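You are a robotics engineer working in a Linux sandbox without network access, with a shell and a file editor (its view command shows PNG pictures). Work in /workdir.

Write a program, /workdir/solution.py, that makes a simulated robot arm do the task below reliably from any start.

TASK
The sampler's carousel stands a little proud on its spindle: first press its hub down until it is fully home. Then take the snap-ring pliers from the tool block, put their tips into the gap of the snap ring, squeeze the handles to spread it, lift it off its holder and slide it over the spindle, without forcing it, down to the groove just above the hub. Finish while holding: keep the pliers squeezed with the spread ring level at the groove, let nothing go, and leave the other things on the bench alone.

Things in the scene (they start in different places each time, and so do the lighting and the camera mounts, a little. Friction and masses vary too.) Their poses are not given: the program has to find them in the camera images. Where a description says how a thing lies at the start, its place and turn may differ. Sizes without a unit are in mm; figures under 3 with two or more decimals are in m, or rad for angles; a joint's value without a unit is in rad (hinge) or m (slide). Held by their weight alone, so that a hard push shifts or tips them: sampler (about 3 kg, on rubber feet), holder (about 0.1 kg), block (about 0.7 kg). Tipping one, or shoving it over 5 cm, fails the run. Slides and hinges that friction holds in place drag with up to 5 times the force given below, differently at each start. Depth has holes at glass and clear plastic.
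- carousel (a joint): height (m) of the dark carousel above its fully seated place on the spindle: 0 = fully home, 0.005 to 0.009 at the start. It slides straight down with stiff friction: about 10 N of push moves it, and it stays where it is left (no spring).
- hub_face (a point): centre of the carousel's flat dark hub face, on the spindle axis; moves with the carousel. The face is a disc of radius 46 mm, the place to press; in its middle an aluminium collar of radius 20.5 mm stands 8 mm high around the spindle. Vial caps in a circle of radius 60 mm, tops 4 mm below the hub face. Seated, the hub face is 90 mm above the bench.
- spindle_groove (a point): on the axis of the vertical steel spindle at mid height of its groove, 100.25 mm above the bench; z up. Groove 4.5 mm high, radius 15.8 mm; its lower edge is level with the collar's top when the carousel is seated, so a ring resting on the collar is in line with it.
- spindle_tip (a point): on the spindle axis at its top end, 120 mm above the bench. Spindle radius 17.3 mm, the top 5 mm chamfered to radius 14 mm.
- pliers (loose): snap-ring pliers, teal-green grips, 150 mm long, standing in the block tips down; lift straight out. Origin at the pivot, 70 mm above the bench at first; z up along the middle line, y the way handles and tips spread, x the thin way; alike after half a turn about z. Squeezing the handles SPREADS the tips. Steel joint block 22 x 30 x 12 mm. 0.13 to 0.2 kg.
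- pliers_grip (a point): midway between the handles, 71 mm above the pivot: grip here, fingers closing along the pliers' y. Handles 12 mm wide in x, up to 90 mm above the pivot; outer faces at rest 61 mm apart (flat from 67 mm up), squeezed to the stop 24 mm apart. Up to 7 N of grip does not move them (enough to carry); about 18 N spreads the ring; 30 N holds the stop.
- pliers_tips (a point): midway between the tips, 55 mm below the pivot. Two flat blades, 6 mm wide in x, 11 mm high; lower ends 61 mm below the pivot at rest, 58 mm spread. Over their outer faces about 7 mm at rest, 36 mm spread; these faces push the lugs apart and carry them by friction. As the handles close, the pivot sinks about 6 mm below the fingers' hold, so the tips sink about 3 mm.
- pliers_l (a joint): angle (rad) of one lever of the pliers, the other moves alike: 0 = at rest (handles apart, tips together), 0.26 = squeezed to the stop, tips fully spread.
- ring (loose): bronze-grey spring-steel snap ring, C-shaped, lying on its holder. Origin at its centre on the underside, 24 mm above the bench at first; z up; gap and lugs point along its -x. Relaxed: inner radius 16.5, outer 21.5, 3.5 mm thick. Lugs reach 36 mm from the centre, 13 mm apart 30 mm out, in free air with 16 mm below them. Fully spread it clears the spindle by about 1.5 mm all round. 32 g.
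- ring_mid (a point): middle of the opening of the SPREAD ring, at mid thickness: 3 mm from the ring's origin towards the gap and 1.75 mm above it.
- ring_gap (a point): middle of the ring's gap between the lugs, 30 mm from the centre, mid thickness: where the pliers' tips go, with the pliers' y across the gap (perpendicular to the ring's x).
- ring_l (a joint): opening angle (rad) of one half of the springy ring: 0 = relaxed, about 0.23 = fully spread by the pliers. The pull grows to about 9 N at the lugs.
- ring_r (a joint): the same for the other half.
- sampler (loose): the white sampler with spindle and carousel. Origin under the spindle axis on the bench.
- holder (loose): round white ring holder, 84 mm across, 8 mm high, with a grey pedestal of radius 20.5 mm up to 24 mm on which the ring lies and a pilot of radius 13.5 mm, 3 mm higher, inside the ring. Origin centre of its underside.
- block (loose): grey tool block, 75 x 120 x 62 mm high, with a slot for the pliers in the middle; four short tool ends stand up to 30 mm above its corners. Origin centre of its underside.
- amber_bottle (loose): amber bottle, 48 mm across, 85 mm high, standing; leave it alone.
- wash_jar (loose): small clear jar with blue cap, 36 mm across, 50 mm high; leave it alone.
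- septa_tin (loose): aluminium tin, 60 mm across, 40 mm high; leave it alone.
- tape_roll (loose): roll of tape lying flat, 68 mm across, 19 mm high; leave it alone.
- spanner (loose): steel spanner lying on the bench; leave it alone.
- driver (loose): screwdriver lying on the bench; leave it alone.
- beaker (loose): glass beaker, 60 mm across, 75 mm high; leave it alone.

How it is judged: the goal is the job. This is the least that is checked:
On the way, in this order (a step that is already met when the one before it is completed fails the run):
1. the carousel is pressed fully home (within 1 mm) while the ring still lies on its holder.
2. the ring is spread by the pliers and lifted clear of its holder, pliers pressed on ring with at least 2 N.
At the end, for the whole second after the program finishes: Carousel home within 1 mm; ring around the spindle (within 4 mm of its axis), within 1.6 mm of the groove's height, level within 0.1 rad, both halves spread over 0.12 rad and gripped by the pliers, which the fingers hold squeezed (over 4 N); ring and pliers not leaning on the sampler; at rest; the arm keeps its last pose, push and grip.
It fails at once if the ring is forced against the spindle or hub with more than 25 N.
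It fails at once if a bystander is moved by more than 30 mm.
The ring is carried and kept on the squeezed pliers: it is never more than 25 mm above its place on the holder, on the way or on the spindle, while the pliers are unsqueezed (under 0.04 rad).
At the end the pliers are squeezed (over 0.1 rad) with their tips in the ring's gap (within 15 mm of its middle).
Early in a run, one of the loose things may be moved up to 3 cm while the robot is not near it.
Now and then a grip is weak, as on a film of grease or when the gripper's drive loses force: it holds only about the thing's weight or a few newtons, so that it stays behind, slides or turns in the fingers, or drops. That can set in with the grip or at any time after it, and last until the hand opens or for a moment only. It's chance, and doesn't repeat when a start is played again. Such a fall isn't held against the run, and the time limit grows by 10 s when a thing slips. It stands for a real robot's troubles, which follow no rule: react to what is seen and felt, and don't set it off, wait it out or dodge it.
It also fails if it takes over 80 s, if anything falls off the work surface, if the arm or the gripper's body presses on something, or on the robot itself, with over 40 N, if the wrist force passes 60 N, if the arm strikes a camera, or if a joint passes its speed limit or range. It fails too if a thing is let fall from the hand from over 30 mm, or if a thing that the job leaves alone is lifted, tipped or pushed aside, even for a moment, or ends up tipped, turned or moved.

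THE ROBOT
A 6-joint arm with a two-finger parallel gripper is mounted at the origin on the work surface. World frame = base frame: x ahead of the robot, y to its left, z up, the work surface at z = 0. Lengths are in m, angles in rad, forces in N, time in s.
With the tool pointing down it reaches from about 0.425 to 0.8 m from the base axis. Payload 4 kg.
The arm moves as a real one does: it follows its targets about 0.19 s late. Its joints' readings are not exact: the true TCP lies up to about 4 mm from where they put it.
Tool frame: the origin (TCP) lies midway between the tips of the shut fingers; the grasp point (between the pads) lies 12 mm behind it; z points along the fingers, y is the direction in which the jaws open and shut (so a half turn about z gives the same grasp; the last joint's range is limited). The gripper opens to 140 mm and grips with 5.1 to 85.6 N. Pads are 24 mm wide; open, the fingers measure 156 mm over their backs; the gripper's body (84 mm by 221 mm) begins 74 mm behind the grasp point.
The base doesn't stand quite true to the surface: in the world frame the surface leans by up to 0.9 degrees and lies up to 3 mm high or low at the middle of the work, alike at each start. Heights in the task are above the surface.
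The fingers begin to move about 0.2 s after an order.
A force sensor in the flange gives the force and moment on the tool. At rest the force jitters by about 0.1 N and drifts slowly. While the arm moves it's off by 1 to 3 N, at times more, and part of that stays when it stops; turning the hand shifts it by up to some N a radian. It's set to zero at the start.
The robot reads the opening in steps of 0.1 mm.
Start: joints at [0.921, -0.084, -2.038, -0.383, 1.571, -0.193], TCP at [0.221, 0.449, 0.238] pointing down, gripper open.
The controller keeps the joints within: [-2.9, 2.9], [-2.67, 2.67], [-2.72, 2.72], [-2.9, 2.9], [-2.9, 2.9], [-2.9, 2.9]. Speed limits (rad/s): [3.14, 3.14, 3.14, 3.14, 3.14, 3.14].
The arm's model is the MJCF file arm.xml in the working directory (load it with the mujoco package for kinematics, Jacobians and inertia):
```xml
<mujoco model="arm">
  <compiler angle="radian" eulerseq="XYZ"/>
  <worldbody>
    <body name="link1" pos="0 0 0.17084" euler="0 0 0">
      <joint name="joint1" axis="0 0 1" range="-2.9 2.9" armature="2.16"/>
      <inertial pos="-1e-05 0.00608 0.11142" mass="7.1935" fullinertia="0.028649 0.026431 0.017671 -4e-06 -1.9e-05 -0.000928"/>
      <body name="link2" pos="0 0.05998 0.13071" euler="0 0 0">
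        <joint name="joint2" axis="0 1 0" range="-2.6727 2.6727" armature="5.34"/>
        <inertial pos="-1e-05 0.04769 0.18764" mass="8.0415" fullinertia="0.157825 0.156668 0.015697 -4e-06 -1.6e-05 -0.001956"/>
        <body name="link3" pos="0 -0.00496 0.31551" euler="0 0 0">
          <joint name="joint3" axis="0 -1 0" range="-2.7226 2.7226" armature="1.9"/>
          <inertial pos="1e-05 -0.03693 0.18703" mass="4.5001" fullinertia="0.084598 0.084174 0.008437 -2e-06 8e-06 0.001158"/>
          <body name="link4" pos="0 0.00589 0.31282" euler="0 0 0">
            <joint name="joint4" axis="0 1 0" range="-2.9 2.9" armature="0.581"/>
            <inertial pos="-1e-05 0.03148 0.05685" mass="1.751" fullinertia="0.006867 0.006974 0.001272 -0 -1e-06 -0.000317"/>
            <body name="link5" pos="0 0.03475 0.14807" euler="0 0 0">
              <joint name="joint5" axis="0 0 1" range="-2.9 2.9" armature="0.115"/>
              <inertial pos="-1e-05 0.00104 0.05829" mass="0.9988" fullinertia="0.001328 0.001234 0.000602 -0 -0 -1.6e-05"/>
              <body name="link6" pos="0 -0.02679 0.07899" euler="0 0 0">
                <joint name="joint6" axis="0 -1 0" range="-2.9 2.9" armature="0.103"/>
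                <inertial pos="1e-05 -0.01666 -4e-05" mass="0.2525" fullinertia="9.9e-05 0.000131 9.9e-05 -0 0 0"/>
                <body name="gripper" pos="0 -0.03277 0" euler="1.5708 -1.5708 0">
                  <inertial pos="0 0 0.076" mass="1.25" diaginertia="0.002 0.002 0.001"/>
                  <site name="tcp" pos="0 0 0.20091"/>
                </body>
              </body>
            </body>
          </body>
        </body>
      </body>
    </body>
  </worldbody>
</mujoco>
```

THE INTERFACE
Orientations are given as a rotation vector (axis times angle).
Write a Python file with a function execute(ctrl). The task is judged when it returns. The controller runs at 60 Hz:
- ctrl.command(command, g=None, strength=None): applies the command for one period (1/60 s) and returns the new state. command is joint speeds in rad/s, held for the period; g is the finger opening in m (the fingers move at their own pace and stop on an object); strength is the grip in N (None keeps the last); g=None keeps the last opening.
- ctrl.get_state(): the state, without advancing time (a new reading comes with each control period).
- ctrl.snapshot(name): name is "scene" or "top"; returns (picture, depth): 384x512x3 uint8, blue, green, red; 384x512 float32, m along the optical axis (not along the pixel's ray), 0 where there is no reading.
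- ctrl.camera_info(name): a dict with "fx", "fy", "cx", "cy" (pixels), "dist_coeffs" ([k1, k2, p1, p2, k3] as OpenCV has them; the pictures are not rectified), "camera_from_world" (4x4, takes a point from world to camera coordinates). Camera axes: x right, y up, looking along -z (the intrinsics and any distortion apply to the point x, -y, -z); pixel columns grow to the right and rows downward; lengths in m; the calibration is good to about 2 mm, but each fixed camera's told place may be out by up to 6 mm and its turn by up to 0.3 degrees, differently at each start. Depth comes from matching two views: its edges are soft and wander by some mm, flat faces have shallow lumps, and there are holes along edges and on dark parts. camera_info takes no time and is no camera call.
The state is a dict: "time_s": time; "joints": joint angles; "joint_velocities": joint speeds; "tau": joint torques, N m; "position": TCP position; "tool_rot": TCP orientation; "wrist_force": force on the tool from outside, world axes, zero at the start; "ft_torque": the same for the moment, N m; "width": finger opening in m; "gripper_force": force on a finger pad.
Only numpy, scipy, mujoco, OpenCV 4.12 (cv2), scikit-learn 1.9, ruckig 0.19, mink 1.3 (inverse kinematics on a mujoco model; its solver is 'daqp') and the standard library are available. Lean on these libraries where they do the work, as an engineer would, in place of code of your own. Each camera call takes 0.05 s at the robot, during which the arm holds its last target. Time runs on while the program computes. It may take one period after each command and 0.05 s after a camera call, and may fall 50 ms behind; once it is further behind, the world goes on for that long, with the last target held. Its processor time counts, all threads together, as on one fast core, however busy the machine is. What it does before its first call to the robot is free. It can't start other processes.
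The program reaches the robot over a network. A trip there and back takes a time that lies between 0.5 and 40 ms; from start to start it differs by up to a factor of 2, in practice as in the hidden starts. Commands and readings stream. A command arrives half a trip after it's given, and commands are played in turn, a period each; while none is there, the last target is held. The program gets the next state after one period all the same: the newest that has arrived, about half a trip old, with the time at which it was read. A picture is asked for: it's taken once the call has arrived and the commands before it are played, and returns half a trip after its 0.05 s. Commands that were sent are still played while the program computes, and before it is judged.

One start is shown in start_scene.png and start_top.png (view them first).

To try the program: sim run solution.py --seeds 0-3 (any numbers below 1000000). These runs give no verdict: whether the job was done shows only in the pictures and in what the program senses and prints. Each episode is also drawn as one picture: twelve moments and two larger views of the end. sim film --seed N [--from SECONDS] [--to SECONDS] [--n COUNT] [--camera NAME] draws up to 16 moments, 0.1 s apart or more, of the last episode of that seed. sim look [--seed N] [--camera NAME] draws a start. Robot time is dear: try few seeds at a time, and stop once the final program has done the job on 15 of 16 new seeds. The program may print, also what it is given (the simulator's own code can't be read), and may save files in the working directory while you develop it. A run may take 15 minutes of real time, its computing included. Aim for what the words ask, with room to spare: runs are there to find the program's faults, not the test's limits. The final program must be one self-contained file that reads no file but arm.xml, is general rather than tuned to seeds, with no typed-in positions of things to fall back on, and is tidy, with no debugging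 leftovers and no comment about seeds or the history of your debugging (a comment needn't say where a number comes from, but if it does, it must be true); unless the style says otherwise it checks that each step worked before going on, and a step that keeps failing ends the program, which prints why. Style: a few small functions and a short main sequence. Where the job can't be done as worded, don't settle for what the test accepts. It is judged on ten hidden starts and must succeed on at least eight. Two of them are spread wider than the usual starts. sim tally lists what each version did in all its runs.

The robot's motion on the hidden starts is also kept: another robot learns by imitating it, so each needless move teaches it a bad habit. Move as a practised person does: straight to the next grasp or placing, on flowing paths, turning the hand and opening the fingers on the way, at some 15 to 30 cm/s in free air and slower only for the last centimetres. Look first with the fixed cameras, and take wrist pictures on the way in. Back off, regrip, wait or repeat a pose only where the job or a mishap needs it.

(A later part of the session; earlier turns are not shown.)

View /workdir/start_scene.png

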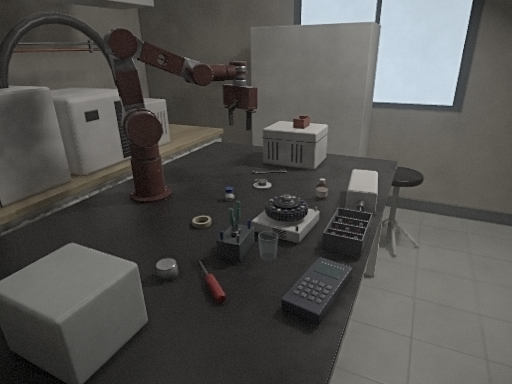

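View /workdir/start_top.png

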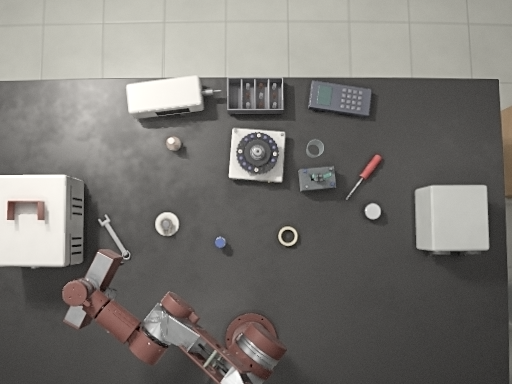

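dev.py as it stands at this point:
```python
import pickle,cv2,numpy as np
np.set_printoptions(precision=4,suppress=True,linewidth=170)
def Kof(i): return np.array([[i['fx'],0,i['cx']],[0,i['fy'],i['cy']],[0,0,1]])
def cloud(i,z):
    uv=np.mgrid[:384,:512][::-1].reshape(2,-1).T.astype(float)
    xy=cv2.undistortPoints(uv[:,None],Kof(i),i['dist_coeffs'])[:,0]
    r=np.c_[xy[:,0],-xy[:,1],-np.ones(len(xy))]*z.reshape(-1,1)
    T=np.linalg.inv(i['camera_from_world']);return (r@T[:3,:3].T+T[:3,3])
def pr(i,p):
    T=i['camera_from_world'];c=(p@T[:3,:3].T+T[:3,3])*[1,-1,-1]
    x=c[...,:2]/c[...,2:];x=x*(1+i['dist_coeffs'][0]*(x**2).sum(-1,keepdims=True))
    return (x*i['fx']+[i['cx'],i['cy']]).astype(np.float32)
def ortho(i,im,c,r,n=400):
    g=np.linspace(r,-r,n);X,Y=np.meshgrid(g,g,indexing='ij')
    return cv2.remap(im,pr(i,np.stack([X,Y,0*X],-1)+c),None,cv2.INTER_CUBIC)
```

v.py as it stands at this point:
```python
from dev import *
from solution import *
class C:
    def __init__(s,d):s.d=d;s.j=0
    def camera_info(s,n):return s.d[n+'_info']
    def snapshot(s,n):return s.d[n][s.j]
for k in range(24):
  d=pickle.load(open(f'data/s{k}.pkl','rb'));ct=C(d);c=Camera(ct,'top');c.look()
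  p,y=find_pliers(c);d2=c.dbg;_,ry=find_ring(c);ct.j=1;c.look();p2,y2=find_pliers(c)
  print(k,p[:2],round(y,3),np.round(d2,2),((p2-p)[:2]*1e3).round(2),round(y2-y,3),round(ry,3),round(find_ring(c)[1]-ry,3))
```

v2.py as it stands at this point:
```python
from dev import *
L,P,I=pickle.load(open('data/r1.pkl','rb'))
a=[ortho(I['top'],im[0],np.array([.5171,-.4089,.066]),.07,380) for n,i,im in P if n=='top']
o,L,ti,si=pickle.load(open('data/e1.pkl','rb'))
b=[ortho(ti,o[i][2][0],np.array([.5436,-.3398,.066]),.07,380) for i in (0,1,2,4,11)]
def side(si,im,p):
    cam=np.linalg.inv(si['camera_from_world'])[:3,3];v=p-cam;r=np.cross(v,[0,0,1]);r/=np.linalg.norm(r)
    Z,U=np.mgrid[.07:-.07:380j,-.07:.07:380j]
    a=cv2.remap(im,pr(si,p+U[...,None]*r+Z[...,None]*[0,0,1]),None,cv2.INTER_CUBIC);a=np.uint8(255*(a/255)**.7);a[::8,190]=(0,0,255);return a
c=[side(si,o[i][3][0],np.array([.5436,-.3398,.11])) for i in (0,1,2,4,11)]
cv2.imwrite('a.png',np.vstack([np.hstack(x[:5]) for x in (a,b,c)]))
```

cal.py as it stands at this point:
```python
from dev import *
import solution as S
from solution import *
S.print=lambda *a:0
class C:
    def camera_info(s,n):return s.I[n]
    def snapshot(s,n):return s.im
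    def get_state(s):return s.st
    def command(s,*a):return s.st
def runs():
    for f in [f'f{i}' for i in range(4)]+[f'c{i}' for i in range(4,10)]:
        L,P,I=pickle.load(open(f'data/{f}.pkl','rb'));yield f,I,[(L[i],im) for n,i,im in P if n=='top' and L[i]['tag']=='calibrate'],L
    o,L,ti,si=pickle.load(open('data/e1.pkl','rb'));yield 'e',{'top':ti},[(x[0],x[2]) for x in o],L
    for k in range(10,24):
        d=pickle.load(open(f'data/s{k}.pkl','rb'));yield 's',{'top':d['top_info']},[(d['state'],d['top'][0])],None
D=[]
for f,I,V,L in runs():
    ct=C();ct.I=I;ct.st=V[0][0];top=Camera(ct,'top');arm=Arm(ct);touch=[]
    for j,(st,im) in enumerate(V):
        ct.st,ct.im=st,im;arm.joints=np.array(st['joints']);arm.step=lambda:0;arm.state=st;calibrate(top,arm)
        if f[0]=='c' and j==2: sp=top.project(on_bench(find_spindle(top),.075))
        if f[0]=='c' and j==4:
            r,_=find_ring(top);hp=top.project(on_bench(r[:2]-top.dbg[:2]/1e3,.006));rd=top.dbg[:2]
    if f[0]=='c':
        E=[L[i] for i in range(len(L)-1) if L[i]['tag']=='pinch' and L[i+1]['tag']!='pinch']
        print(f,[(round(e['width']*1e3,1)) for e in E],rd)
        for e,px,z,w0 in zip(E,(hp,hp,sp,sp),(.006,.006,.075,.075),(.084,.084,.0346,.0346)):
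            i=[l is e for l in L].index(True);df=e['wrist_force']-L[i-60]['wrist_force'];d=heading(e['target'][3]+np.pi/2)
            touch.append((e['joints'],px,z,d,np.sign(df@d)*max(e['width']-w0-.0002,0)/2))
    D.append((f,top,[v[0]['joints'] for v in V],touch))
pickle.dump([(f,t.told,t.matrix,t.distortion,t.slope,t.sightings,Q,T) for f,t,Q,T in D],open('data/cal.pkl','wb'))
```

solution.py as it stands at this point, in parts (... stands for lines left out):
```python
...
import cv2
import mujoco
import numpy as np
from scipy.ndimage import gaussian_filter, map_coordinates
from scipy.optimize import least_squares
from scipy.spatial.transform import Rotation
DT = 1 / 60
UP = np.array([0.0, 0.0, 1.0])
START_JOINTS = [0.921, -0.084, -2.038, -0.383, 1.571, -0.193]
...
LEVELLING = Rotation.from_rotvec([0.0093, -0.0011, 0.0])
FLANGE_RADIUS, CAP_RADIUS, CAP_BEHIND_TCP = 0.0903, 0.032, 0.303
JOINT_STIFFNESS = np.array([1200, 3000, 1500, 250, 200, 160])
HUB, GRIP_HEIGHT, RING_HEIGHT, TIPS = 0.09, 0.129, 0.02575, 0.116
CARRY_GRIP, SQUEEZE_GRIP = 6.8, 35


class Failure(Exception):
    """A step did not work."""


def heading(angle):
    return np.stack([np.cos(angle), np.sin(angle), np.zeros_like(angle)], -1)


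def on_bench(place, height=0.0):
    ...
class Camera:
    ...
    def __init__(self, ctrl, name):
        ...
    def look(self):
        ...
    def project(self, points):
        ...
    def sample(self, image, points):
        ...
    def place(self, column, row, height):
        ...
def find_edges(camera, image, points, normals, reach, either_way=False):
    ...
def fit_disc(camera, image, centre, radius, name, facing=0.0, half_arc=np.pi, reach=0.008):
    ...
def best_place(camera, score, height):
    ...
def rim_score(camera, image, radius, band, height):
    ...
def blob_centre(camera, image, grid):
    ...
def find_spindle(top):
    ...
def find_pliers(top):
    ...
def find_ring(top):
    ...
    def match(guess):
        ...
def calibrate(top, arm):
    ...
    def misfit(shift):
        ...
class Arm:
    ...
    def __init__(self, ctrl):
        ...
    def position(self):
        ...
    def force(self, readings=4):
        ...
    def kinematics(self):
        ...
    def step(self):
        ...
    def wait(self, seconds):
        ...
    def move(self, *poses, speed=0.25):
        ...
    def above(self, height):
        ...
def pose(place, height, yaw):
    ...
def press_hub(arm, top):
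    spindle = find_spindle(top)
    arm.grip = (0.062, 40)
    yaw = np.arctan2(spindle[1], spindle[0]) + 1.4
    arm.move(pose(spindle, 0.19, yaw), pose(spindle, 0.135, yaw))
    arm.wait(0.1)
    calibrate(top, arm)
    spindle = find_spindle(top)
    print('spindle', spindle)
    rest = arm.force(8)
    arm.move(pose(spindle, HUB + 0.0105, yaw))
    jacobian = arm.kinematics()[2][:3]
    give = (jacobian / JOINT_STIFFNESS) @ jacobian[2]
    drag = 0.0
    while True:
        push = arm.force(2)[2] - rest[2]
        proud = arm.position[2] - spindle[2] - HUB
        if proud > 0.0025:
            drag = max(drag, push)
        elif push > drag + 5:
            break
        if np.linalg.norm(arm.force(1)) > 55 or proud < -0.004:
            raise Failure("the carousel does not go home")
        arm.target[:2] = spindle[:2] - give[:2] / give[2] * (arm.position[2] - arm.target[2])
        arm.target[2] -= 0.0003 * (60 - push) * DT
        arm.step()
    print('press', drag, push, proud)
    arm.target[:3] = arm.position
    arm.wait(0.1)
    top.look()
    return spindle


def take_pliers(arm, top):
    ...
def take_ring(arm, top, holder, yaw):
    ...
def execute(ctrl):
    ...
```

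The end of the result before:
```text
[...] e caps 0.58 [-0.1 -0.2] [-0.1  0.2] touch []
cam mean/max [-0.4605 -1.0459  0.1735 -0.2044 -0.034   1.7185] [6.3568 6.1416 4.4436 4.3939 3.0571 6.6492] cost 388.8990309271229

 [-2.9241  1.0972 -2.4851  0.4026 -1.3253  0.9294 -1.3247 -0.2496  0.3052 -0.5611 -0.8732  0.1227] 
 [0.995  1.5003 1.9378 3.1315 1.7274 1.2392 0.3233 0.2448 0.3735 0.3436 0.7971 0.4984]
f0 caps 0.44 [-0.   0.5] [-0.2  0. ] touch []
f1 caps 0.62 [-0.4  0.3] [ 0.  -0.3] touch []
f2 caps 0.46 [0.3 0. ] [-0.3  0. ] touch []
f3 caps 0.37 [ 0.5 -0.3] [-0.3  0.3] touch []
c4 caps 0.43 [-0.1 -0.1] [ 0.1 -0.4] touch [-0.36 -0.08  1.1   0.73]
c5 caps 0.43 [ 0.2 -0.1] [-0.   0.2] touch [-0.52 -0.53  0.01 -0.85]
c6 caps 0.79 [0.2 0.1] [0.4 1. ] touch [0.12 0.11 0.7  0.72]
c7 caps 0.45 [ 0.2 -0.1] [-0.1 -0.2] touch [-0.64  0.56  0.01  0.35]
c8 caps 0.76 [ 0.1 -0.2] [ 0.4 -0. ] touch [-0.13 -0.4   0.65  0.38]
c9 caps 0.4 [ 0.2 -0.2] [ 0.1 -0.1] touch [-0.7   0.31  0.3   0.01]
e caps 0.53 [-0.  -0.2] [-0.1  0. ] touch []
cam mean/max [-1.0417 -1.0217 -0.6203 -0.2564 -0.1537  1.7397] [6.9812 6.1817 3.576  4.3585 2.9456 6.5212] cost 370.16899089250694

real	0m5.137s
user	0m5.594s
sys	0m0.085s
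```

```bash
cd /workdir; cp solution.py old1.py; cat > solution.py <<'E'
"""Press a sampler's carousel home, then hold a spread snap ring at the groove of its spindle.

Places are in bench coordinates: the base frame, levelled so that the bench is z = 0.
A pose of the downward-pointing hand is (x, y, z, yaw).
"""
import cv2
import mujoco
import numpy as np
from scipy.ndimage import convolve1d, gaussian_filter, map_coordinates
from scipy.optimize import least_squares
from scipy.spatial.transform import Rotation

DT = 1 / 60
UP = np.array([0.0, 0.0, 1.0])
START_JOINTS = [0.921, -0.084, -2.038, -0.383, 1.571, -0.193]
TRIES = 3

# Measured on this robot: the lean of its base, its two red discs and, roughly, its joints' stiffness.
LEVELLING = Rotation.from_rotvec([0.0101, -0.0011, 0.0])
FLANGE_RADIUS, CAP_RADIUS, CAP_BEHIND_TCP = 0.0903, 0.032, 0.303
JOINT_STIFFNESS = np.array([1200, 3000, 1500, 250, 200, 160])

HUB, GROOVE, SPINDLE_TIP, RING_ON_HOLDER = 0.09, 0.10025, 0.12, 0.02575  # heights of things
GRASP, OVER_HANDLES, CARRY = 0.129, 0.19, 0.275                          # heights of the TCP
TIPS_BELOW_TCP, RING_BELOW_TCP = 0.116, 0.118                            # pliers at rest, squeezed
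GAP_TO_CENTRE, TIPS_TO_OPENING = 0.030, 0.024                            # ring relaxed, spread
HANDLES_APART, HANDLES_SHUT = 0.061, 0.024
LIGHT_GRIP, FIRM_GRIP = 6.8, 35.0
FAST, NEAR, SLOW = 0.28, 0.15, 0.02


class Failure(Exception):
    """A step did not work."""


def heading(angle):
    return np.stack([np.cos(angle), np.sin(angle), np.zeros_like(angle)], -1)


def at_height(place, height=0.0):
    return np.r_[place[:2], height, place[3:]]


# ---------------------------------------------------------------- seeing

class Camera:
    """The top camera, with the views it has taken."""

    def __init__(self, ctrl):
        info = ctrl.camera_info("top")
        self.matrix = np.array([[info["fx"], 0, info["cx"]], [0, info["fy"], info["cy"]], [0, 0, 1]])
        self.distortion = np.asarray(info["dist_coeffs"], float)
        self.told = LEVELLING.as_matrix() @ np.linalg.inv(info["camera_from_world"])[:3] * [1, -1, -1, 1]
        pixels = np.mgrid[:512, :384].T.reshape(-1, 1, 2).astype(np.float32)
        rays = cv2.undistortPoints(pixels, self.matrix, self.distortion)
        self.rays = cv2.convertPointsToHomogeneous(rays).reshape(384, 512, 3)
        self.pose, self.views, self.sightings, self.bench_slope = self.told, [], [], None

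    def project(self, points):
        local = ((points - self.pose[:, 3]) @ self.pose[:, :3]).reshape(-1, 3)
        pixels = cv2.projectPoints(local, np.zeros(3), np.zeros(3), self.matrix, self.distortion)[0]
        return pixels.reshape(*points.shape[:-1], 2)

    def look(self, arm):
        """Take a view with the arm at rest, and note where it shows the base flange and the wrist cap."""
        view = View(self, *arm.ctrl.snapshot("top"))
        arm.step()
        discs = [(arm.wrist_cap, CAP_RADIUS, (arm.joints[0], 2.2))]
        if not self.views:
            discs.append((np.zeros(3), FLANGE_RADIUS, (0.3, 1.4)))
            bench = view.cloud[(abs(view.height) < 0.014) & (view.depth > 0)][::4]
            self.bench_slope = np.linalg.lstsq(np.c_[bench[:, :2], np.ones(len(bench))], bench[:, 2], rcond=None)[0][:2]
        reach, weight = (0.007, 6) if self.views else (0.019, 3)
        for centre, radius, arc in discs:
            seen, support = fit_disc(view, view.red - view.green, centre, radius, reach, arc)
            self.sightings.append((centre, self.project(seen), weight * support))
        self.views.append(view)
        self.correct_pose()

    def correct_pose(self):
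        """Shift and turn the told pose so that the bench is level and the arm is where it was seen."""
        def moved(change):
            return np.c_[Rotation.from_rotvec(change[3:]).as_matrix() @ self.told[:, :3], self.told[:, 3] + change[:3]]

        def misfit(change):
            self.pose = moved(change)
            lean = self.bench_slope + [-change[4], change[3]]
            return np.r_[(weights[:, None] * (self.project(points) - pixels)).ravel(), lean / 0.001, change / 0.006]

        points, pixels, weights = map(np.array, zip(*self.sightings))
        self.pose = moved(least_squares(misfit, np.zeros(6), method="lm").x)

    def locate(self, finder, name, views=2):
        """What a finder makes of the newest view in which the arm leaves enough of the thing in sight."""
        for view in reversed(self.views[-views:]):
            found = finder(view)
            if found is not None:
                return found
        raise Failure(f"cannot see {name}")


class View:
    """One colour and depth picture."""

    def __init__(self, camera, picture, depth):
        self.camera, self.depth = camera, depth
        self.blue, self.green, self.red = cv2.split(picture.astype(np.float32))
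        self.grey = (self.blue + self.green + self.red) / 3
        self.cloud = cv2.transform(camera.rays * depth[..., None], camera.pose)
        x, y, z = cv2.split(self.cloud)
        self.height = (z - np.median(z[abs(z) < 0.02][::16])) * (depth > 0)
        self.clear = cv2.erode(np.float32(cv2.medianBlur(self.height, 3) < 0.195), np.ones((7, 7)))
        self.reachable = cv2.dilate(np.uint8((x > 0.2) & (x * x + y * y < 0.82 ** 2) & (depth > 0)), np.ones((3, 3)))

    def sample(self, image, points):
        return cv2.remap(image, self.camera.project(points).astype(np.float32), None, cv2.INTER_CUBIC)

    def peak(self, score, height):
        """The reachable point at the given height where a score image is greatest."""
        column, row = cv2.minMaxLoc(score, self.reachable)[3]
        eye, ray = self.camera.pose[:, 3], self.camera.pose[:, :3] @ self.camera.rays[row, column]
        return eye + ray * (height - eye[2]) / ray[2]

    def rim_score(self, image, radius, band, height):
        """How much greater the image is just inside a circle about each pixel than just outside it."""
        distance = np.hypot(*np.mgrid[-28:29, -28:29]) * (self.camera.pose[2, 3] - height) / self.camera.matrix[0, 0]
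        inner, outer = (abs(distance - radius - side * band / 2) < band / 2 for side in (-1, 1))
        return cv2.filter2D(image, -1, inner / inner.sum() - outer / outer.sum())

    def edges(self, image, points, normals, reach, steepness=np.negative):
        """The steepest spot of the image along each normal, and whether the arm leaves it in sight."""
        offsets = np.linspace(-reach, reach, 33)
        slope = steepness(np.gradient(self.sample(image, points[:, None] + normals[:, None] * offsets[:, None]), axis=1))
        weight = np.maximum(slope - 0.6 * slope.max(1, keepdims=True), 1e-9)
        spots = points + normals * (weight @ offsets / weight.sum(1))[:, None]
        return spots, self.sample(self.clear, spots[None])[0] > 0.5


def fit_disc(view, image, centre, radius, reach=0.008, arc=(0.0, np.pi)):
    """Centre of a level, bright disc and the share of its rim (arc: middle, half angle) that bears it out."""
    normals = heading(arc[0] + np.linspace(-arc[1], arc[1], 72))
    for span in (reach, 0.005):
        rim, seen = view.edges(image, centre + radius * normals, normals, span)
        rim = 1000 * rim[seen | (centre[2] > CARRY), :2]
        fit = least_squares(lambda c: np.r_[np.linalg.norm(rim - c[:2], axis=1) - c[2], [c[2] - 1000 * radius] * 3],
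                            1000 * np.r_[centre[:2], radius], loss="cauchy", f_scale=0.8, xtol=1e-5)
        centre = np.r_[fit.x[:2] / 1000, centre[2]]
    return centre, np.sum(abs(fit.fun[:-3]) < 2) / len(normals)


def find_spindle(view):
    """The spindle's foot, from the rim of the dark carousel."""
    raised = np.where(view.clear, (view.height > 0.065) & (view.height < 0.11), np.float32(0.5))
    centre, support = fit_disc(view, -view.grey, view.peak(view.rim_score(raised, 0.073, 0.018, 0.08), 0.075), 0.0732)
    return at_height(centre) if support > 0.25 else None


def find_block(view, near):
    """Rough centre and yaw of the tool block's top, from depth."""
    x, y = np.mgrid[-30:31, -30:31] * 0.004
    grid = at_height(near, 0.062) + np.dstack([x, y, 0 * x])
    raised = view.sample(np.sign(view.height - 0.042) * (view.depth > 0) * view.clear, grid)
    yaws = np.radians(np.arange(-90, 90, 6))
    shapes = [np.float32((abs(x * c + y * s) < 0.0375) & (abs(y * c - x * s) < 0.06)) for c, s, _ in heading(yaws)]
    scores = np.array([cv2.filter2D(raised, -1, shape, borderType=cv2.BORDER_CONSTANT) for shape in shapes])
    turn, row, column = np.unravel_index(scores.argmax(), scores.shape)
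    return grid[row, column], yaws[turn]


def find_pliers(view):
    """The grasp pose, from the outline of the block under the teal handles."""
    teal = cv2.blur(view.green - view.red, (3, 3)) * (cv2.blur(view.height * view.clear, (9, 9)) > 0.05)
    handle = view.peak(teal, 0.135)
    centre, yaw = find_block(view, handle)
    sides, half = np.repeat(np.arange(4) * np.pi / 2, 15), np.repeat([0.0375, 0.06] * 2, 15)
    along = np.tile(np.linspace(-0.85, 0.85, 15), 4) * np.roll(half, 15)
    for reach in (0.01, 0.005, 0.004):
        normals = heading(yaw + sides)
        points = centre + normals * half[:, None] + heading(yaw + sides + np.pi / 2) * along[:, None]
        edges, seen = view.edges(view.grey, points, normals, reach, np.abs)
        # The foot of a wall that faces the camera is easily taken for its top.
        facing = np.sum(normals * (view.camera.pose[:, 3] - points), 1) > 0
        weight = 1000 * seen * np.where(facing, 0.4 * (reach < 0.005), 1)
        fit = least_squares(lambda p: weight * (np.sum((edges - at_height(p)) * heading(p[2] + sides), 1) - half),
                            np.r_[centre[:2], yaw], loss="cauchy", f_scale=200 * reach, xtol=1e-4)
        centre, yaw = at_height(fit.x, 0.062), fit.x[2]
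    support = (seen & (abs(fit.fun) < 1.5)).reshape(4, 15).mean(1)[~facing[::15]].min()
    if support < 0.4 or abs((handle - centre) @ heading(yaw)) > 0.01:
        return None
    return np.r_[centre[:2], GRASP, yaw]


def find_ring(view):
    """Centre of the ring on its holder and the direction from its gap to its centre."""
    low = cv2.blur(view.height, (15, 15)) < 0.028
    rough = view.peak(view.rim_score(view.grey, 0.042, 0.007, 0.008) * low, 0.006)
    holder, support = fit_disc(view, view.grey, rough, 0.0425)
    if support < 0.8:
        return None
    # Shadows fall among the lugs, so match the ring's bronze tint, which the camera blurs. Sizes in mm.
    x, y = np.mgrid[-51:52:1.5, -51:52:1.5]
    radius = np.hypot(x, y)
    body = np.minimum(2.5 - abs(radius - 19), x + 11.4)
    lugs = np.minimum(2.75 - abs(abs(y) - 9.6 - 0.29 * (x + 30)), 13.45 - abs(x + 23.35))
    ring = np.clip(np.maximum(body, lugs) / 1.5 + 0.5, 0, 1)
    grid = at_height(holder, 0.027) + np.dstack([x, y, 0 * x]) / 1000
    red, blue, grey = (view.sample(image, grid) for image in (view.red, view.blue, view.grey))
    usable = (radius < 38) & (red < 250)
    tint = (red - blue)[usable]
    ring, pedestal, grey = (gaussian_filter(a, 5) for a in (ring, (radius < 20.5) * (1 - ring), grey))

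    def match(guess):
        turned = ((x + 1j * y)[usable] - complex(*guess[:2])) * np.exp(-1j * guess[2])
        cells = (np.array([turned.real, turned.imag]) + 51) / 1.5
        layers = np.c_[map_coordinates(ring, cells, order=1), map_coordinates(pedestal, cells, order=1),
                       grey[usable], np.ones_like(tint)]
        shares = np.linalg.lstsq(layers, tint, rcond=None)[0]
        return layers @ shares - tint, shares[0]

    guess = min(([0, 0, a] for a in np.arange(-3, 3.1, 0.5)), key=lambda g: np.linalg.norm(match(g)[0]))
    fit = least_squares(lambda g: match(g)[0], guess, x_scale=[1, 1, 0.03], ftol=1e-4).x
    return (at_height(holder + fit / 1000), fit[2]) if match(fit)[1] > 10 else None


# ---------------------------------------------------------------- moving

class Arm:
    def __init__(self, ctrl):
        self.model = mujoco.MjModel.from_xml_path("arm.xml")
        base = self.model.body("link1")
        base.pos, base.quat = LEVELLING.apply(base.pos), LEVELLING.as_quat(scalar_first=True)
        self.data = mujoco.MjData(self.model)
        self.joints = np.array(START_JOINTS)
        position, rotation, _ = self.kinematics()
        self.target = np.r_[position, np.arctan2(rotation[1, 0], rotation[0, 0])]
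        self.ctrl, self.states, self.grip = ctrl, [ctrl.get_state()], (None, None)

    def reading(self, name, count=1):
        return np.mean([state[name] for state in self.states[-count:]], axis=0)

    @property
    def position(self):
        return LEVELLING.apply(self.reading("position"))

    @property
    def wrist_cap(self):
        return self.position - (LEVELLING * Rotation.from_rotvec(self.reading("tool_rot"))).apply(CAP_BEHIND_TCP * UP)

    def holds(self, width):
        return abs(self.reading("width") - width) < 0.0025

    def feeler(self, count=4):
        """A function that gives the change in wrist force from now on."""
        rest = self.reading("wrist_force", 12)
        return lambda: self.reading("wrist_force", count) - rest

    def kinematics(self):
        self.data.qpos[:] = self.joints
        mujoco.mj_fwdPosition(self.model, self.data)
        jacobian = np.zeros((6, 6))
        mujoco.mj_jacSite(self.model, self.data, jacobian[:3], jacobian[3:], 0)
        return self.data.site_xpos[0], self.data.site_xmat[0].reshape(3, 3), jacobian

    def step(self):
        """Head for the target pose for one period."""
        position, rotation, jacobian = self.kinematics()
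        turn = Rotation.from_euler("xz", [np.pi, self.target[3]]) * Rotation.from_matrix(rotation.T)
        speeds = np.linalg.solve(jacobian, np.r_[self.target[:3] - position, turn.as_rotvec()]) / DT
        speeds /= max(1, abs(speeds).max() / 2.4)
        self.joints += speeds * DT
        self.states.append(self.ctrl.command(speeds, *self.grip))

    def wait(self, seconds, until=lambda: False):
        for _ in range(round(seconds / DT)):
            if until():
                break
            self.step()

    def move(self, *legs, stop=lambda: False):
        """Flow through legs of (pose, speed), rounding the corners. False if it was stopped on the way."""
        path = [self.target]
        for goal, speed in legs:
            time = max(np.linalg.norm((goal - path[-1])[:3]) / speed, abs(goal[3] - path[-1][3]) / 1.5)
            path.extend(np.linspace(path[-1], goal, int(time / DT) + 2)[1:])
        window = np.hanning(31)
        for pose in convolve1d(np.pad(path, ((13, 14), (0, 0)), "edge"), window / window.sum(), axis=0, mode="nearest"):
            self.target = pose
            self.step()
            if stop():
                return False
        return True


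# ---------------------------------------------------------------- the job

def hand_pose(centre, direction, distance):
    """The hand's place and yaw with the pliers' tips at a distance short of the ring's centre."""
    return np.r_[centre - distance * heading(direction), (direction + np.pi / 2) % np.pi - np.pi / 2]


def press_hub(arm, camera):
    """Press on both sides of the spindle until the force climbs clearly past the carousel's drag."""
    spindle = camera.locate(find_spindle, "the carousel")
    yaw = np.arctan2(spindle[1], spindle[0]) + 1.4  # in line with the arm, the hand leaves the rim in sight
    arm.grip = (0.062, FIRM_GRIP)
    arm.move((np.r_[spindle[:2], OVER_HANDLES, yaw], FAST), (np.r_[spindle[:2], SPINDLE_TIP + 0.012, yaw], NEAR))
    arm.wait(0.1)
    camera.look(arm)
    spindle = camera.locate(find_spindle, "the carousel")
    force = arm.feeler(2)
    arm.move((np.r_[spindle[:2], HUB + 0.02, yaw], NEAR), (np.r_[spindle[:2], HUB + 0.01, yaw], NEAR / 2))
    jacobian = arm.kinematics()[2][:3]
    give = (jacobian / JOINT_STIFFNESS) @ jacobian[2]  # the way the arm yields to a vertical force
    drag = 0.0
    for _ in range(round(15 / DT)):
        push, proud = force()[2], arm.position[2] - HUB
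        if proud > 0.002:
            drag = max(drag, push)
        elif push > min(drag + 5, 52) and proud < 0.0012:
            return
        if np.linalg.norm(arm.reading("wrist_force")) > 56 or proud < -0.003:
            break
        speed = np.interp(push, [10, 50], [0.014 if proud > 0.004 else 0.006, 0.003])
        arm.target[:2] = spindle[:2] - give[:2] * max(arm.position[2] - arm.target[2] - 0.003, 0) / give[2]
        arm.target[2] -= speed * DT
        arm.step()
    arm.move((at_height(arm.target, OVER_HANDLES), NEAR))
    raise Failure("the carousel does not go home")


def take_pliers(arm, camera):
    """Grip the handles too lightly to move them. Returns the grasp pose."""
    grasp = camera.locate(find_pliers, "the pliers in their block")
    arm.grip = (0.09, LIGHT_GRIP)
    arm.move((at_height(arm.target, max(arm.target[2], OVER_HANDLES - 0.015)), FAST),
             (at_height(grasp, OVER_HANDLES), FAST), (grasp, NEAR))
    arm.grip = (HANDLES_APART - 0.005, LIGHT_GRIP)
    arm.wait(0.3)
    camera.look(arm)
    arm.wait(0.8, until=lambda: arm.reading("gripper_force", 5) > 0.9 * LIGHT_GRIP)
    return grasp


def enter_gap(arm, camera):
    """Carry the pliers to the ring and lower their tips between its lugs. Returns the ring's direction."""
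    centre, direction = camera.locate(find_ring, "the ring on its holder", 3)
    gap = at_height(hand_pose(centre, direction, GAP_TO_CENTRE), RING_ON_HOLDER + TIPS_BELOW_TCP)
    if not arm.move((at_height(arm.target, GRASP + 0.003), SLOW / 2), (at_height(arm.target, CARRY), FAST),
                    (at_height(gap, CARRY), FAST), (at_height(gap, gap[2] + 0.014), FAST),
                    stop=lambda: not arm.holds(HANDLES_APART)):
        raise Failure("the pliers are not in the hand")
    force = arm.feeler()
    if not arm.move((gap, 2 * SLOW), stop=lambda: force()[2] > 3):
        raise Failure("the pliers' tips missed the gap")
    return direction


def spread_ring(arm, camera, direction):
    """Squeeze to the stop while the hand makes up for the tips sinking and drawing the ring in."""
    start, follow = arm.target, np.r_[0.0015 * heading(direction) + (RING_BELOW_TCP - TIPS_BELOW_TCP) * UP, 0]
    first = len(arm.states)
    for share in np.linspace(0, 1, 45):
        arm.grip = (np.interp(share, [0, 1], [HANDLES_APART - 0.005, HANDLES_SHUT - 0.008]), FIRM_GRIP)
        arm.target = start + min(2 * share, 1) * follow
        arm.step()
    camera.look(arm)
    arm.wait(0.5, until=lambda: arm.reading("gripper_force", 3) > 0.9 * FIRM_GRIP)
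    if not arm.holds(HANDLES_SHUT):
        raise Failure("the handles did not close to their stop")
    # Near the stop the pliers alone resist with about 11 N, with the ring on them about 16 N.
    if not any(s["gripper_force"] > 13.5 for s in arm.states[first:] if 0.028 < s["width"] < 0.034):
        raise Failure("the pliers did not catch the ring")


def fit_ring(arm, camera, direction):
    """Lower the ring over the spindle until it meets the collar, then hold it just clear, at the groove."""
    over = hand_pose(camera.locate(find_spindle, "the carousel"), direction, TIPS_TO_OPENING)
    arm.move((at_height(arm.target, arm.target[2] + 0.003), SLOW / 2), (at_height(arm.target, CARRY), FAST),
             (at_height(over, CARRY), FAST), (at_height(over, SPINDLE_TIP + RING_BELOW_TCP + 0.007), NEAR / 2),
             stop=lambda: not arm.holds(HANDLES_SHUT))
    arm.wait(0.15)
    force = arm.feeler(6)
    while arm.holds(HANDLES_SHUT) and arm.target[2] > GROOVE + RING_BELOW_TCP - 0.0007 and force()[2] < 2.5:
        sideways = force()[:2] - np.clip(force()[:2], -0.7, 0.7)
        speed = np.interp(arm.target[2] - RING_BELOW_TCP - GROOVE, [0, 0.006], [SLOW / 3, SLOW])
        arm.target[:3] += np.r_[0.003 * sideways, -speed] * DT
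        arm.step()
    if not arm.holds(HANDLES_SHUT):
        raise Failure("the grip gave way while carrying the ring")
    arm.move((at_height(arm.target, arm.target[2] + 0.0011), SLOW))
    arm.wait(0.3)


def execute(ctrl):
    arm, camera = Arm(ctrl), Camera(ctrl)
    try:
        camera.look(arm)
        press_hub(arm, camera)
        take_pliers(arm, camera)
        direction = enter_gap(arm, camera)
        spread_ring(arm, camera, direction)
        fit_ring(arm, camera, direction)
        print("holding the spread ring at the groove")
    except Failure as failure:
        print(f"stopped: {failure}")
E
cat > v.py <<'E'
from dev import *
from solution import *
import sys,glob
class C:
    def __init__(s,i):s.i=i
    def camera_info(s,n):return s.i
def seqs():
  if len(sys.argv)<2:
    for k in range(24):
      d=pickle.load(open(f'data/s{k}.pkl','rb'));yield f's{k}',d['top_info'],d['top']
    o,L,ti,si=pickle.load(open('data/e1.pkl','rb'));yield 'e',ti,[x[2] for x in o]
  for f in sys.argv[1:] or [f'f{i}' for i in range(4)]+[f'c{i}' for i in range(4,10)]:
    L,P,I=pickle.load(open(f'data/{f}.pkl','rb'));yield f,I['top'],[im for n,i,im in P if n=='top']
for f,i,ims in seqs():
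  c=Camera(C(i));V=[View(c,*im) for im in ims];s=f
  for nm,fn in (('S',find_spindle),('P',find_pliers),('R',lambda v:(lambda r:r and r[0]-.03*heading(r[1]))(find_ring(v)))):
    R=[fn(v) for v in V];r0=next((r for r in R if r is not None),None)
    s+=' | '+nm+' '+' '.join('--' if r is None else '%.1f'%(np.linalg.norm((r-r0)[:2])*1e3) for r in R)
  print(s)
E
python v.py
```

```text
s0 | S 0.0 0.0 0.0 0.1 0.0 0.1 | P 0.0 0.1 0.1 0.0 0.1 0.0 | R 0.0 0.3 0.4 0.1 0.5 0.5
s1 | S 0.0 0.0 0.1 0.1 0.1 0.1 | P 0.0 0.1 0.3 0.1 0.2 0.3 | R 0.0 0.6 0.4 0.3 0.8 0.5
s2 | S 0.0 0.1 0.0 0.0 0.0 0.0 | P 0.0 0.2 0.3 0.1 0.2 0.2 | R 0.0 0.8 0.1 0.6 1.0 0.5
s3 | S 0.0 0.1 0.0 0.1 0.0 0.1 | P 0.0 0.0 0.1 0.0 0.2 0.1 | R 0.0 0.5 0.6 0.5 0.3 0.4
s4 | S 0.0 0.1 0.0 0.1 0.1 0.1 | P 0.0 0.1 0.1 0.1 0.1 0.1 | R 0.0 1.0 0.6 0.3 0.4 0.2
s5 | S 0.0 0.0 0.0 0.0 0.0 0.1 | P 0.0 0.1 0.0 0.1 0.1 0.1 | R 0.0 0.2 0.2 0.4 0.5 0.2
s6 | S 0.0 0.1 0.1 0.1 0.1 0.1 | P 0.0 0.8 0.4 0.3 0.1 0.6 | R 0.0 0.1 0.5 1.7 1.4 1.1
s7 | S 0.0 0.0 0.1 0.1 0.1 0.0 | P 0.0 0.2 0.2 0.1 0.2 0.1 | R 0.0 0.6 0.5 0.3 0.3 0.4
s8 | S 0.0 0.0 | P 0.0 0.0 | R 0.0 0.7
s9 | S 0.0 0.0 | P 0.0 0.1 | R 0.0 0.1
s10 | S 0.0 0.2 | P 0.0 0.1 | R 0.0 0.2
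s11 | S 0.0 0.1 | P 0.0 0.1 | R 0.0 0.5
s12 | S 0.0 0.1 | P 0.0 0.0 | R 0.0 0.7
s13 | S 0.0 0.1 | P 0.0 0.1 | R 0.0 0.5
s14 | S 0.0 0.2 | P 0.0 0.1 | R 0.0 0.5
s15 | S 0.0 0.2 | P 0.0 0.1 | R 0.0 0.2
s16 | S 0.0 0.1 | P 0.0 0.1 | R 0.0 0.3
s17 | S 0.0 0.0 | P 0.0 0.4 | R 0.0 0.6
s18 | S 0.0 0.1 | P 0.0 0.1 | R 0.0 0.4
s19 | S 0.0 0.1 | P 0.0 0.1 | R 0.0 0.6
s20 | S 0.0 0.1 | P 0.0 0.1 | R 0.0 0.4
s21 | S 0.0 0.0 | P 0.0 8.2 | R 0.0 0.3
s22 | S 0.0 0.1 | P 0.0 0.2 | R 0.0 0.5
s23 | S 0.0 0.2 | P 0.0 0.1 | R 0.0 0.1
e | S 0.0 0.2 0.0 17.2 17.2 17.5 17.7 17.4 17.4 17.3 17.3 18.6 17.9 17.2 | P 0.0 0.2 0.2 0.2 0.4 0.0 0.1 -- 0.1 -- 0.2 0.4 0.3 0.2 | R 0.0 -- -- 0.2 1.3 0.2 0.4 0.1 0.2 0.2 -- 0.3 0.9 1.5
f0 | S 0.0 0.2 0.3 17.3 17.2 16.8 | P 0.0 0.6 0.6 -- -- -- | R 0.0 0.7 0.4 0.6 -- --
f1 | S 0.0 24.9 24.7 24.6 24.4 24.5 | P 0.0 0.1 0.0 -- -- -- | R 0.0 0.7 0.4 0.7 -- --
f2 | S 0.0 18.9 18.0 18.1 18.1 -- | P 0.0 0.3 0.3 358.3 -- -- | R 0.0 1.0 0.8 0.6 -- --
f3 | S 0.0 22.8 21.5 21.2 21.2 -- | P 0.0 0.1 0.2 -- -- -- | R 0.0 0.6 0.3 0.3 -- --
c4 | S 0.0 0.3 20.3 784.5 20.7 | P 0.0 -- 0.0 0.1 0.1 | R 0.0 0.9 -- 3.6 3.5
c5 | S 0.0 0.0 28.9 616.0 28.6 | P 0.0 -- 0.1 0.2 0.4 | R 0.0 0.1 -- 3.1 3.2
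c6 | S 0.0 0.3 24.4 -- 24.1 | P 0.0 -- 0.2 0.7 0.7 | R 0.0 0.5 -- 3.2 4.1
c7 | S 0.0 15.6 15.5 -- 15.4 | P 0.0 -- 0.1 0.7 0.5 | R 0.0 0.7 -- 0.6 0.9
c8 | S 0.0 15.8 15.9 -- 15.6 | P 0.0 -- 0.1 0.3 0.1 | R 0.0 0.3 -- 2.1 2.4
c9 | S 0.0 20.3 20.1 -- 20.0 | P 0.0 -- 0.1 0.2 0.2 | R 0.0 0.4 -- 2.9 3.1
```

```bash
cd /workdir; cat > v2.py <<'E'
from dev import *
from solution import *
class C:
    def __init__(s,i):s.i=i
    def camera_info(s,n):return s.i
for k in range(24):
  d=pickle.load(open(f'data/s{k}.pkl','rb'));c=Camera(C(d['top_info']));V=[View(c,*im) for im in d['top'][:2]]
  g=find_pliers(V[0]);M=heading(g[3]+np.array([0,np.pi/2]))[:,:2];s=f'{k} {g[:2]}'
  for v in V:
    teal = cv2.blur(v.green - v.red, (3, 3)) * (cv2.blur(v.height * v.clear, (9, 9)) > 0.05);h=v.peak(teal,.135);ce,yaw=find_block(v,h);s+=f' | {teal.max():.0f} {(M@(ce-g[:3])[:2]*1e3).round(1)}'
    x, y = np.mgrid[-14:15:2, 1:46:2][..., None] / 1000
    for _ in range(3):
        o=[]
        for sg in (-1,1):
            grid=at_height(ce, 0.138) + x * heading(yaw) + y * heading(yaw + sg * np.pi / 2);val=v.sample(v.green-v.red,grid)
            o.append(np.average(grid,(0,1),np.maximum(val-(val.max()+np.percentile(val,25))/2,1e-9)))
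        ce=np.mean(o,0)
    s+=f' {(M@(ce-g[:3])[:2]*1e3).round(1)} {(M@(find_pliers(v)-g)[:2]*1e3).round(1)}'
  print(s)
E
python v2.py
```

```text
0 [ 0.5434 -0.3403] | 29 [-1.3  3.1] [0.4 4.7] [0. 0.] | 29 [-1.3  3.1] [0.4 4.6] [ 0.  -0.1]
1 [ 0.517  -0.4093] | 28 [-1.8  2.5] [0.6 2.5] [0. 0.] | 28 [-1.1 -1.4] [0.7 2.3] [ 0.1 -0.1]
2 [ 0.3898 -0.4028] | 31 [-2.5  2.5] [0.2 2.7] [0. 0.] | 30 [1.3 3.6] [0.2 2.7] [0.1 0.2]
3 [ 0.4266 -0.236 ] | 29 [-1.9  1. ] [0.5 2.9] [0. 0.] | 29 [-1.9  1. ] [0.4 2.8] [0. 0.]
4 [0.5773 0.362 ] | 17 [-0.6  0.7] [1.9 0.3] [0. 0.] | 17 [-1.5 -3.2] [2.1 0.3] [0.  0.1]
5 [0.3889 0.3263] | 23 [2.2 0.4] [ 0.1 -1.2] [0. 0.] | 23 [2.2 0.4] [ 0.  -1.3] [ 0.  -0.1]
6 [0.5667 0.3412] | 18 [-3.3  0.4] [ 1.4 -0.3] [0. 0.] | 18 [-3.3  0.4] [ 1.3 -0.3] [-0.8  0.1]
7 [ 0.5085 -0.3673] | 25 [1.2 1.9] [0.7 2.7] [0. 0.] | 24 [1.2 1.9] [0.8 2.8] [0.1 0.1]
8 [0.4265 0.3417] | 14 [-1.5 -0.9] [0.6 1.4] [0. 0.] | 15 [-1.2 -4.9] [0.7 1.5] [-0.  0.]
9 [0.4926 0.2247] | 17 [-2.1 -0.9] [ 0.1 -1.4] [0. 0.] | 17 [-2.1 -0.9] [ 0.1 -1.5] [0.1 0.1]
10 [ 0.432  -0.1777] | 22 [-3.7  1.8] [0.1 1.2] [0. 0.] | 21 [0.3 1.8] [0.1 1.2] [-0.1  0. ]
11 [0.3653 0.3856] | 17 [ 0.4 -2.7] [-0.8 -1.1] [0. 0.] | 16 [ 0.4 -2.7] [-0.9 -0.8] [0.1 0.1]
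12 [ 0.5764 -0.2412] | 26 [-2.2 -0.9] [-0.2  2.6] [0. 0.] | 27 [1.6 0.2] [-0.   2.5] [-0. -0.]
13 [ 0.4372 -0.2508] | 22 [-1.3 -0.2] [-0.1  2.3] [0. 0.] | 22 [-1.3 -0.2] [-0.2  2.2] [-0.1 -0. ]
14 [0.4961 0.3273] | 18 [-4.8  1. ] [0.5 0.3] [0. 0.] | 18 [-4.8  1. ] [0.6 0.2] [-0.1  0.1]
15 [0.4902 0.3987] | 16 [-0.9 -0.3] [1.6 0.5] [0. 0.] | 16 [-0.9 -0.3] [1.4 0.5] [ 0. -0.]
16 [ 0.3781 -0.2953] | 27 [-1.   3.9] [0.2 3.6] [0. 0.] | 27 [ 1.9 -1. ] [0.3 3.8] [ 0.1 -0. ]
17 [0.3437 0.2498] | 13 [ 0.3 -2.3] [-0.1 -2.5] [0. 0.] | 13 [ 0.3 -2.3] [-0.3 -2.6] [0.3 0.2]
18 [0.5744 0.3254] | 19 [-1.6 -1.4] [ 1.2 -0.8] [0. 0.] | 19 [-1.6 -1.4] [ 1.  -0.5] [ 0.  -0.1]
19 [0.365  0.3396] | 16 [ 0.3 -0.7] [-0.1  0.5] [0. 0.] | 16 [1.  3.2] [0.1 0.5] [-0.1  0. ]
20 [0.4583 0.3824] | 16 [-2.8 -4.1] [ 0.6 -1.1] [0. 0.] | 16 [-3.  -4.6] [ 0.6 -1.1] [-0.1 -0. ]
21 [0.5445 0.4032] | 16 [-1.8 -0.7] [ 0.8 -1. ] [0. 0.] | 16 [-1.3 -4.1] [ 1.  -1.1] [ 0.1 -8.2]
22 [0.4157 0.2871] | 19 [-2.8 -2.3] [ 0.7 -0.6] [0. 0.] | 19 [-2.8 -2.3] [ 0.8 -0.4] [0.2 0. ]
23 [ 0.4756 -0.2167] | 25 [-1.4  3.6] [0.3 3. ] [0. 0.] | 25 [-1.4  3.6] [0.3 3.1] [ 0.1 -0. ]
```

```bash
cd /workdir; python - <<'E'
s=open('solution.py').read()
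def rep(a,b):
    global s
    assert a in s,a
    s=s.replace(a,b)
rep("at_height(near, 0.062)","at_height(near, 0.052)")
rep("""    turn, row, column = np.unravel_index(scores.argmax(), scores.shape)
    return grid[row, column], yaws[turn]""","""    turn = scores.max((1, 2)).argmax()
    centre = np.average(grid, (0, 1), np.maximum(scores[turn] - 0.85 * scores.max(), 1e-9))
    return at_height(centre, 0.062), yaws[turn]""")
rep("(0.01, 0.005, 0.004)","(0.007, 0.005, 0.004)")
rep("if support < 0.4 or","if support < 0.4 or teal.max() < 8 or")
rep("""    centre, support = fit_disc(view, -view.grey, view.peak(view.rim_score(raised, 0.073, 0.018, 0.08), 0.075), 0.0732)
""","""    score = view.rim_score(raised, 0.073, 0.018, 0.08)
    centre, support = fit_disc(view, -view.grey, view.peak(score, 0.075), 0.0732)
    view.dbg = (round(support,2), round(float(view.sample(score, centre[None, None])[0,0]),2))
""")
open('solution.py','w').write(s)
E
cat > v2.py <<'E'
from dev import *
import solution as S
from solution import *
class C:
    def __init__(s,i):s.i=i
    def camera_info(s,n):return s.i
fb=S.find_block;rng=np.random.default_rng(0)
for k in range(24):
  d=pickle.load(open(f'data/s{k}.pkl','rb'));c=Camera(C(d['top_info']));V=[View(c,*im) for im in d['top'][:2]]
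  S.find_block=fb;g=find_pliers(V[0]);s=f'{k}'
  for v in V:
    ce,y=fb(v,g[:3]);s+=f' {((ce-g[:3])[:2]*1e3).round(1)}';e=[]
    for dx in(-.002,.002):
      for dy in (-.002,.002):
        S.find_block=lambda *a:(ce+[dx,dy,0],y);r=find_pliers(v);e.append(-1 if r is None else round(float(np.linalg.norm((r-g)[:2])*1e3),1))
    s+=str(e)
  print(s)
for f in [f'f{i}' for i in range(4)]+[f'c{i}' for i in range(4,10)]:
    L,P,I=pickle.load(open(f'data/{f}.pkl','rb'));c=Camera(C(I['top']));o=[]
    for n,i,im in P:
        if n=='top': v=View(c,*im);find_spindle(v);o.append('%.2f/%.2f'%v.dbg)
    print(f,*o)
E
python v2.py
```

```text
0 [-0.4 -1.4][0.1, 0.0, 0.1, 0.1] [-0.6 -1.2][0.1, 0.1, 0.1, 0.1]
1 [-1.4 -1.4][0.0, 0.0, 0.0, 0.0] [-1.2 -1.7][0.1, 0.2, 0.1, 0.2]
2 [ 0.6 -0.3][0.0, 0.0, 0.1, 0.1] [1.4 0.6][0.2, 0.2, 0.1, 0.1]
3 [-0.6 -0.2][0.0, 0.0, 0.0, 0.0] [-0.2 -1.2][0.0, 0.0, 0.0, 0.0]
4 [1.5 1. ][0.0, 0.1, 0.0, 0.0] [0.1 0.6][0.2, 0.2, 0.2, 0.2]
5 [ 0.2 -0.7][0.0, 0.0, 0.0, 0.0] [0.4 0.3][0.1, 0.1, 0.1, 0.1]
6 [-2.4  0.9][0.1, 0.1, 0.0, 0.0] [-1.1  1. ][0.8, 0.8, 0.9, 0.7]
7 [0.1 0.4][0.0, 0.0, 0.0, 0.0] [ 0.3 -0.4][0.1, 0.1, 0.1, 0.1]
8 [-0.7  0.9][0.0, 0.0, 0.0, 0.0] [-0.1 -1.1][0.0, 0.0, 0.0, 0.0]
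9 [-2.2  1.4][0.0, 0.0, 0.0, 0.0] [-2.   1.1][0.2, 0.2, 0.2, 0.1]
10 [-2.4 -0.2][0.0, 0.0, 0.0, 0.0] [-0.8 -0.6][0.1, 0.1, 0.1, 0.1]
11 [-0.3 -0.7][0.0, 0.0, 0.0, 0.0] [ 0.  -0.8][0.1, 0.2, 0.1, 0.1]
12 [-1.3 -0.7][0.0, 0.0, 0.0, 0.0] [ 0.8 -1.9][0.0, 0.0, 0.0, 0.0]
13 [-1.  -0.9][0.0, 0.0, 0.0, 0.0] [-1.1  0.4][0.1, 0.1, 0.1, 0.1]
14 [-2.8  0.6][0.0, 0.1, 0.0, 0.0] [-2.2 -0.6][0.1, 0.1, 0.0, 0.1]
15 [0.1 0.1][0.1, 0.1, 5.8, 0.2] [-0.2  1.6][0.1, 0.1, 0.0, 0.1]
16 [0.1 0.4][0.0, 0.0, 0.0, 0.0] [ 0.3 -0.1][0.2, 0.1, 0.2, 0.2]
17 [-0.8  0.9][0.1, 0.1, 0.0, 0.0] [-1.4  0.6][0.4, 0.4, 0.4, 0.4]
18 [ 0.3 -0.2][0.0, 0.0, 0.0, 0.0] [0.6 0.1][0.1, 0.1, 0.1, 0.1]
19 [1.5 1.8][0.0, 0.0, 0.0, 0.0] [1.9 4.2][0.0, 0.0, 0.0, 0.0]
20 [-2.2 -0.7][0.1, 0.1, 0.1, 0.0] [-1.2 -1.5][0.2, 0.2, 0.2, 0.2]
21 [-0.6 -0.2][0.1, 0.1, 0.0, 0.2] [-0.7 -0.6][0.3, 0.3, 0.4, 0.3]
22 [ 0.4 -1.6][0.1, 0.1, 0.0, 0.1] [-0.6 -0. ][0.2, 0.2, 0.1, 0.2]
23 [-1.1  1.2][0.0, 0.0, 0.0, 0.0] [-1.2  1.1][0.1, 0.1, 0.1, 0.1]
f0 0.93/0.93 0.43/0.40 0.57/0.47 0.88/0.89 0.96/0.89 0.29/0.29
f1 0.97/0.89 0.54/0.46 0.56/0.47 0.97/0.88 0.97/0.90 0.33/0.30
f2 0.94/0.90 0.38/0.39 0.58/0.47 0.88/0.88 0.94/0.88 0.18/0.21
f3 0.93/0.88 0.40/0.39 0.40/0.40 0.97/0.89 0.99/0.88 0.25/0.20
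c4 0.99/0.86 0.99/0.90 0.96/0.85 0.26/0.21 0.38/0.35
c5 0.93/0.91 0.93/0.93 0.94/0.90 0.28/0.23 0.38/0.37
c6 0.99/0.89 0.97/0.90 0.96/0.92 0.17/0.19 0.40/0.41
c7 0.96/0.90 0.97/0.91 0.97/0.90 0.25/0.20 0.46/0.38
c8 1.00/0.91 0.93/0.92 0.97/0.88 0.15/0.22 0.49/0.43
c9 0.99/0.88 0.96/0.89 0.93/0.88 0.21/0.15 0.40/0.40
```

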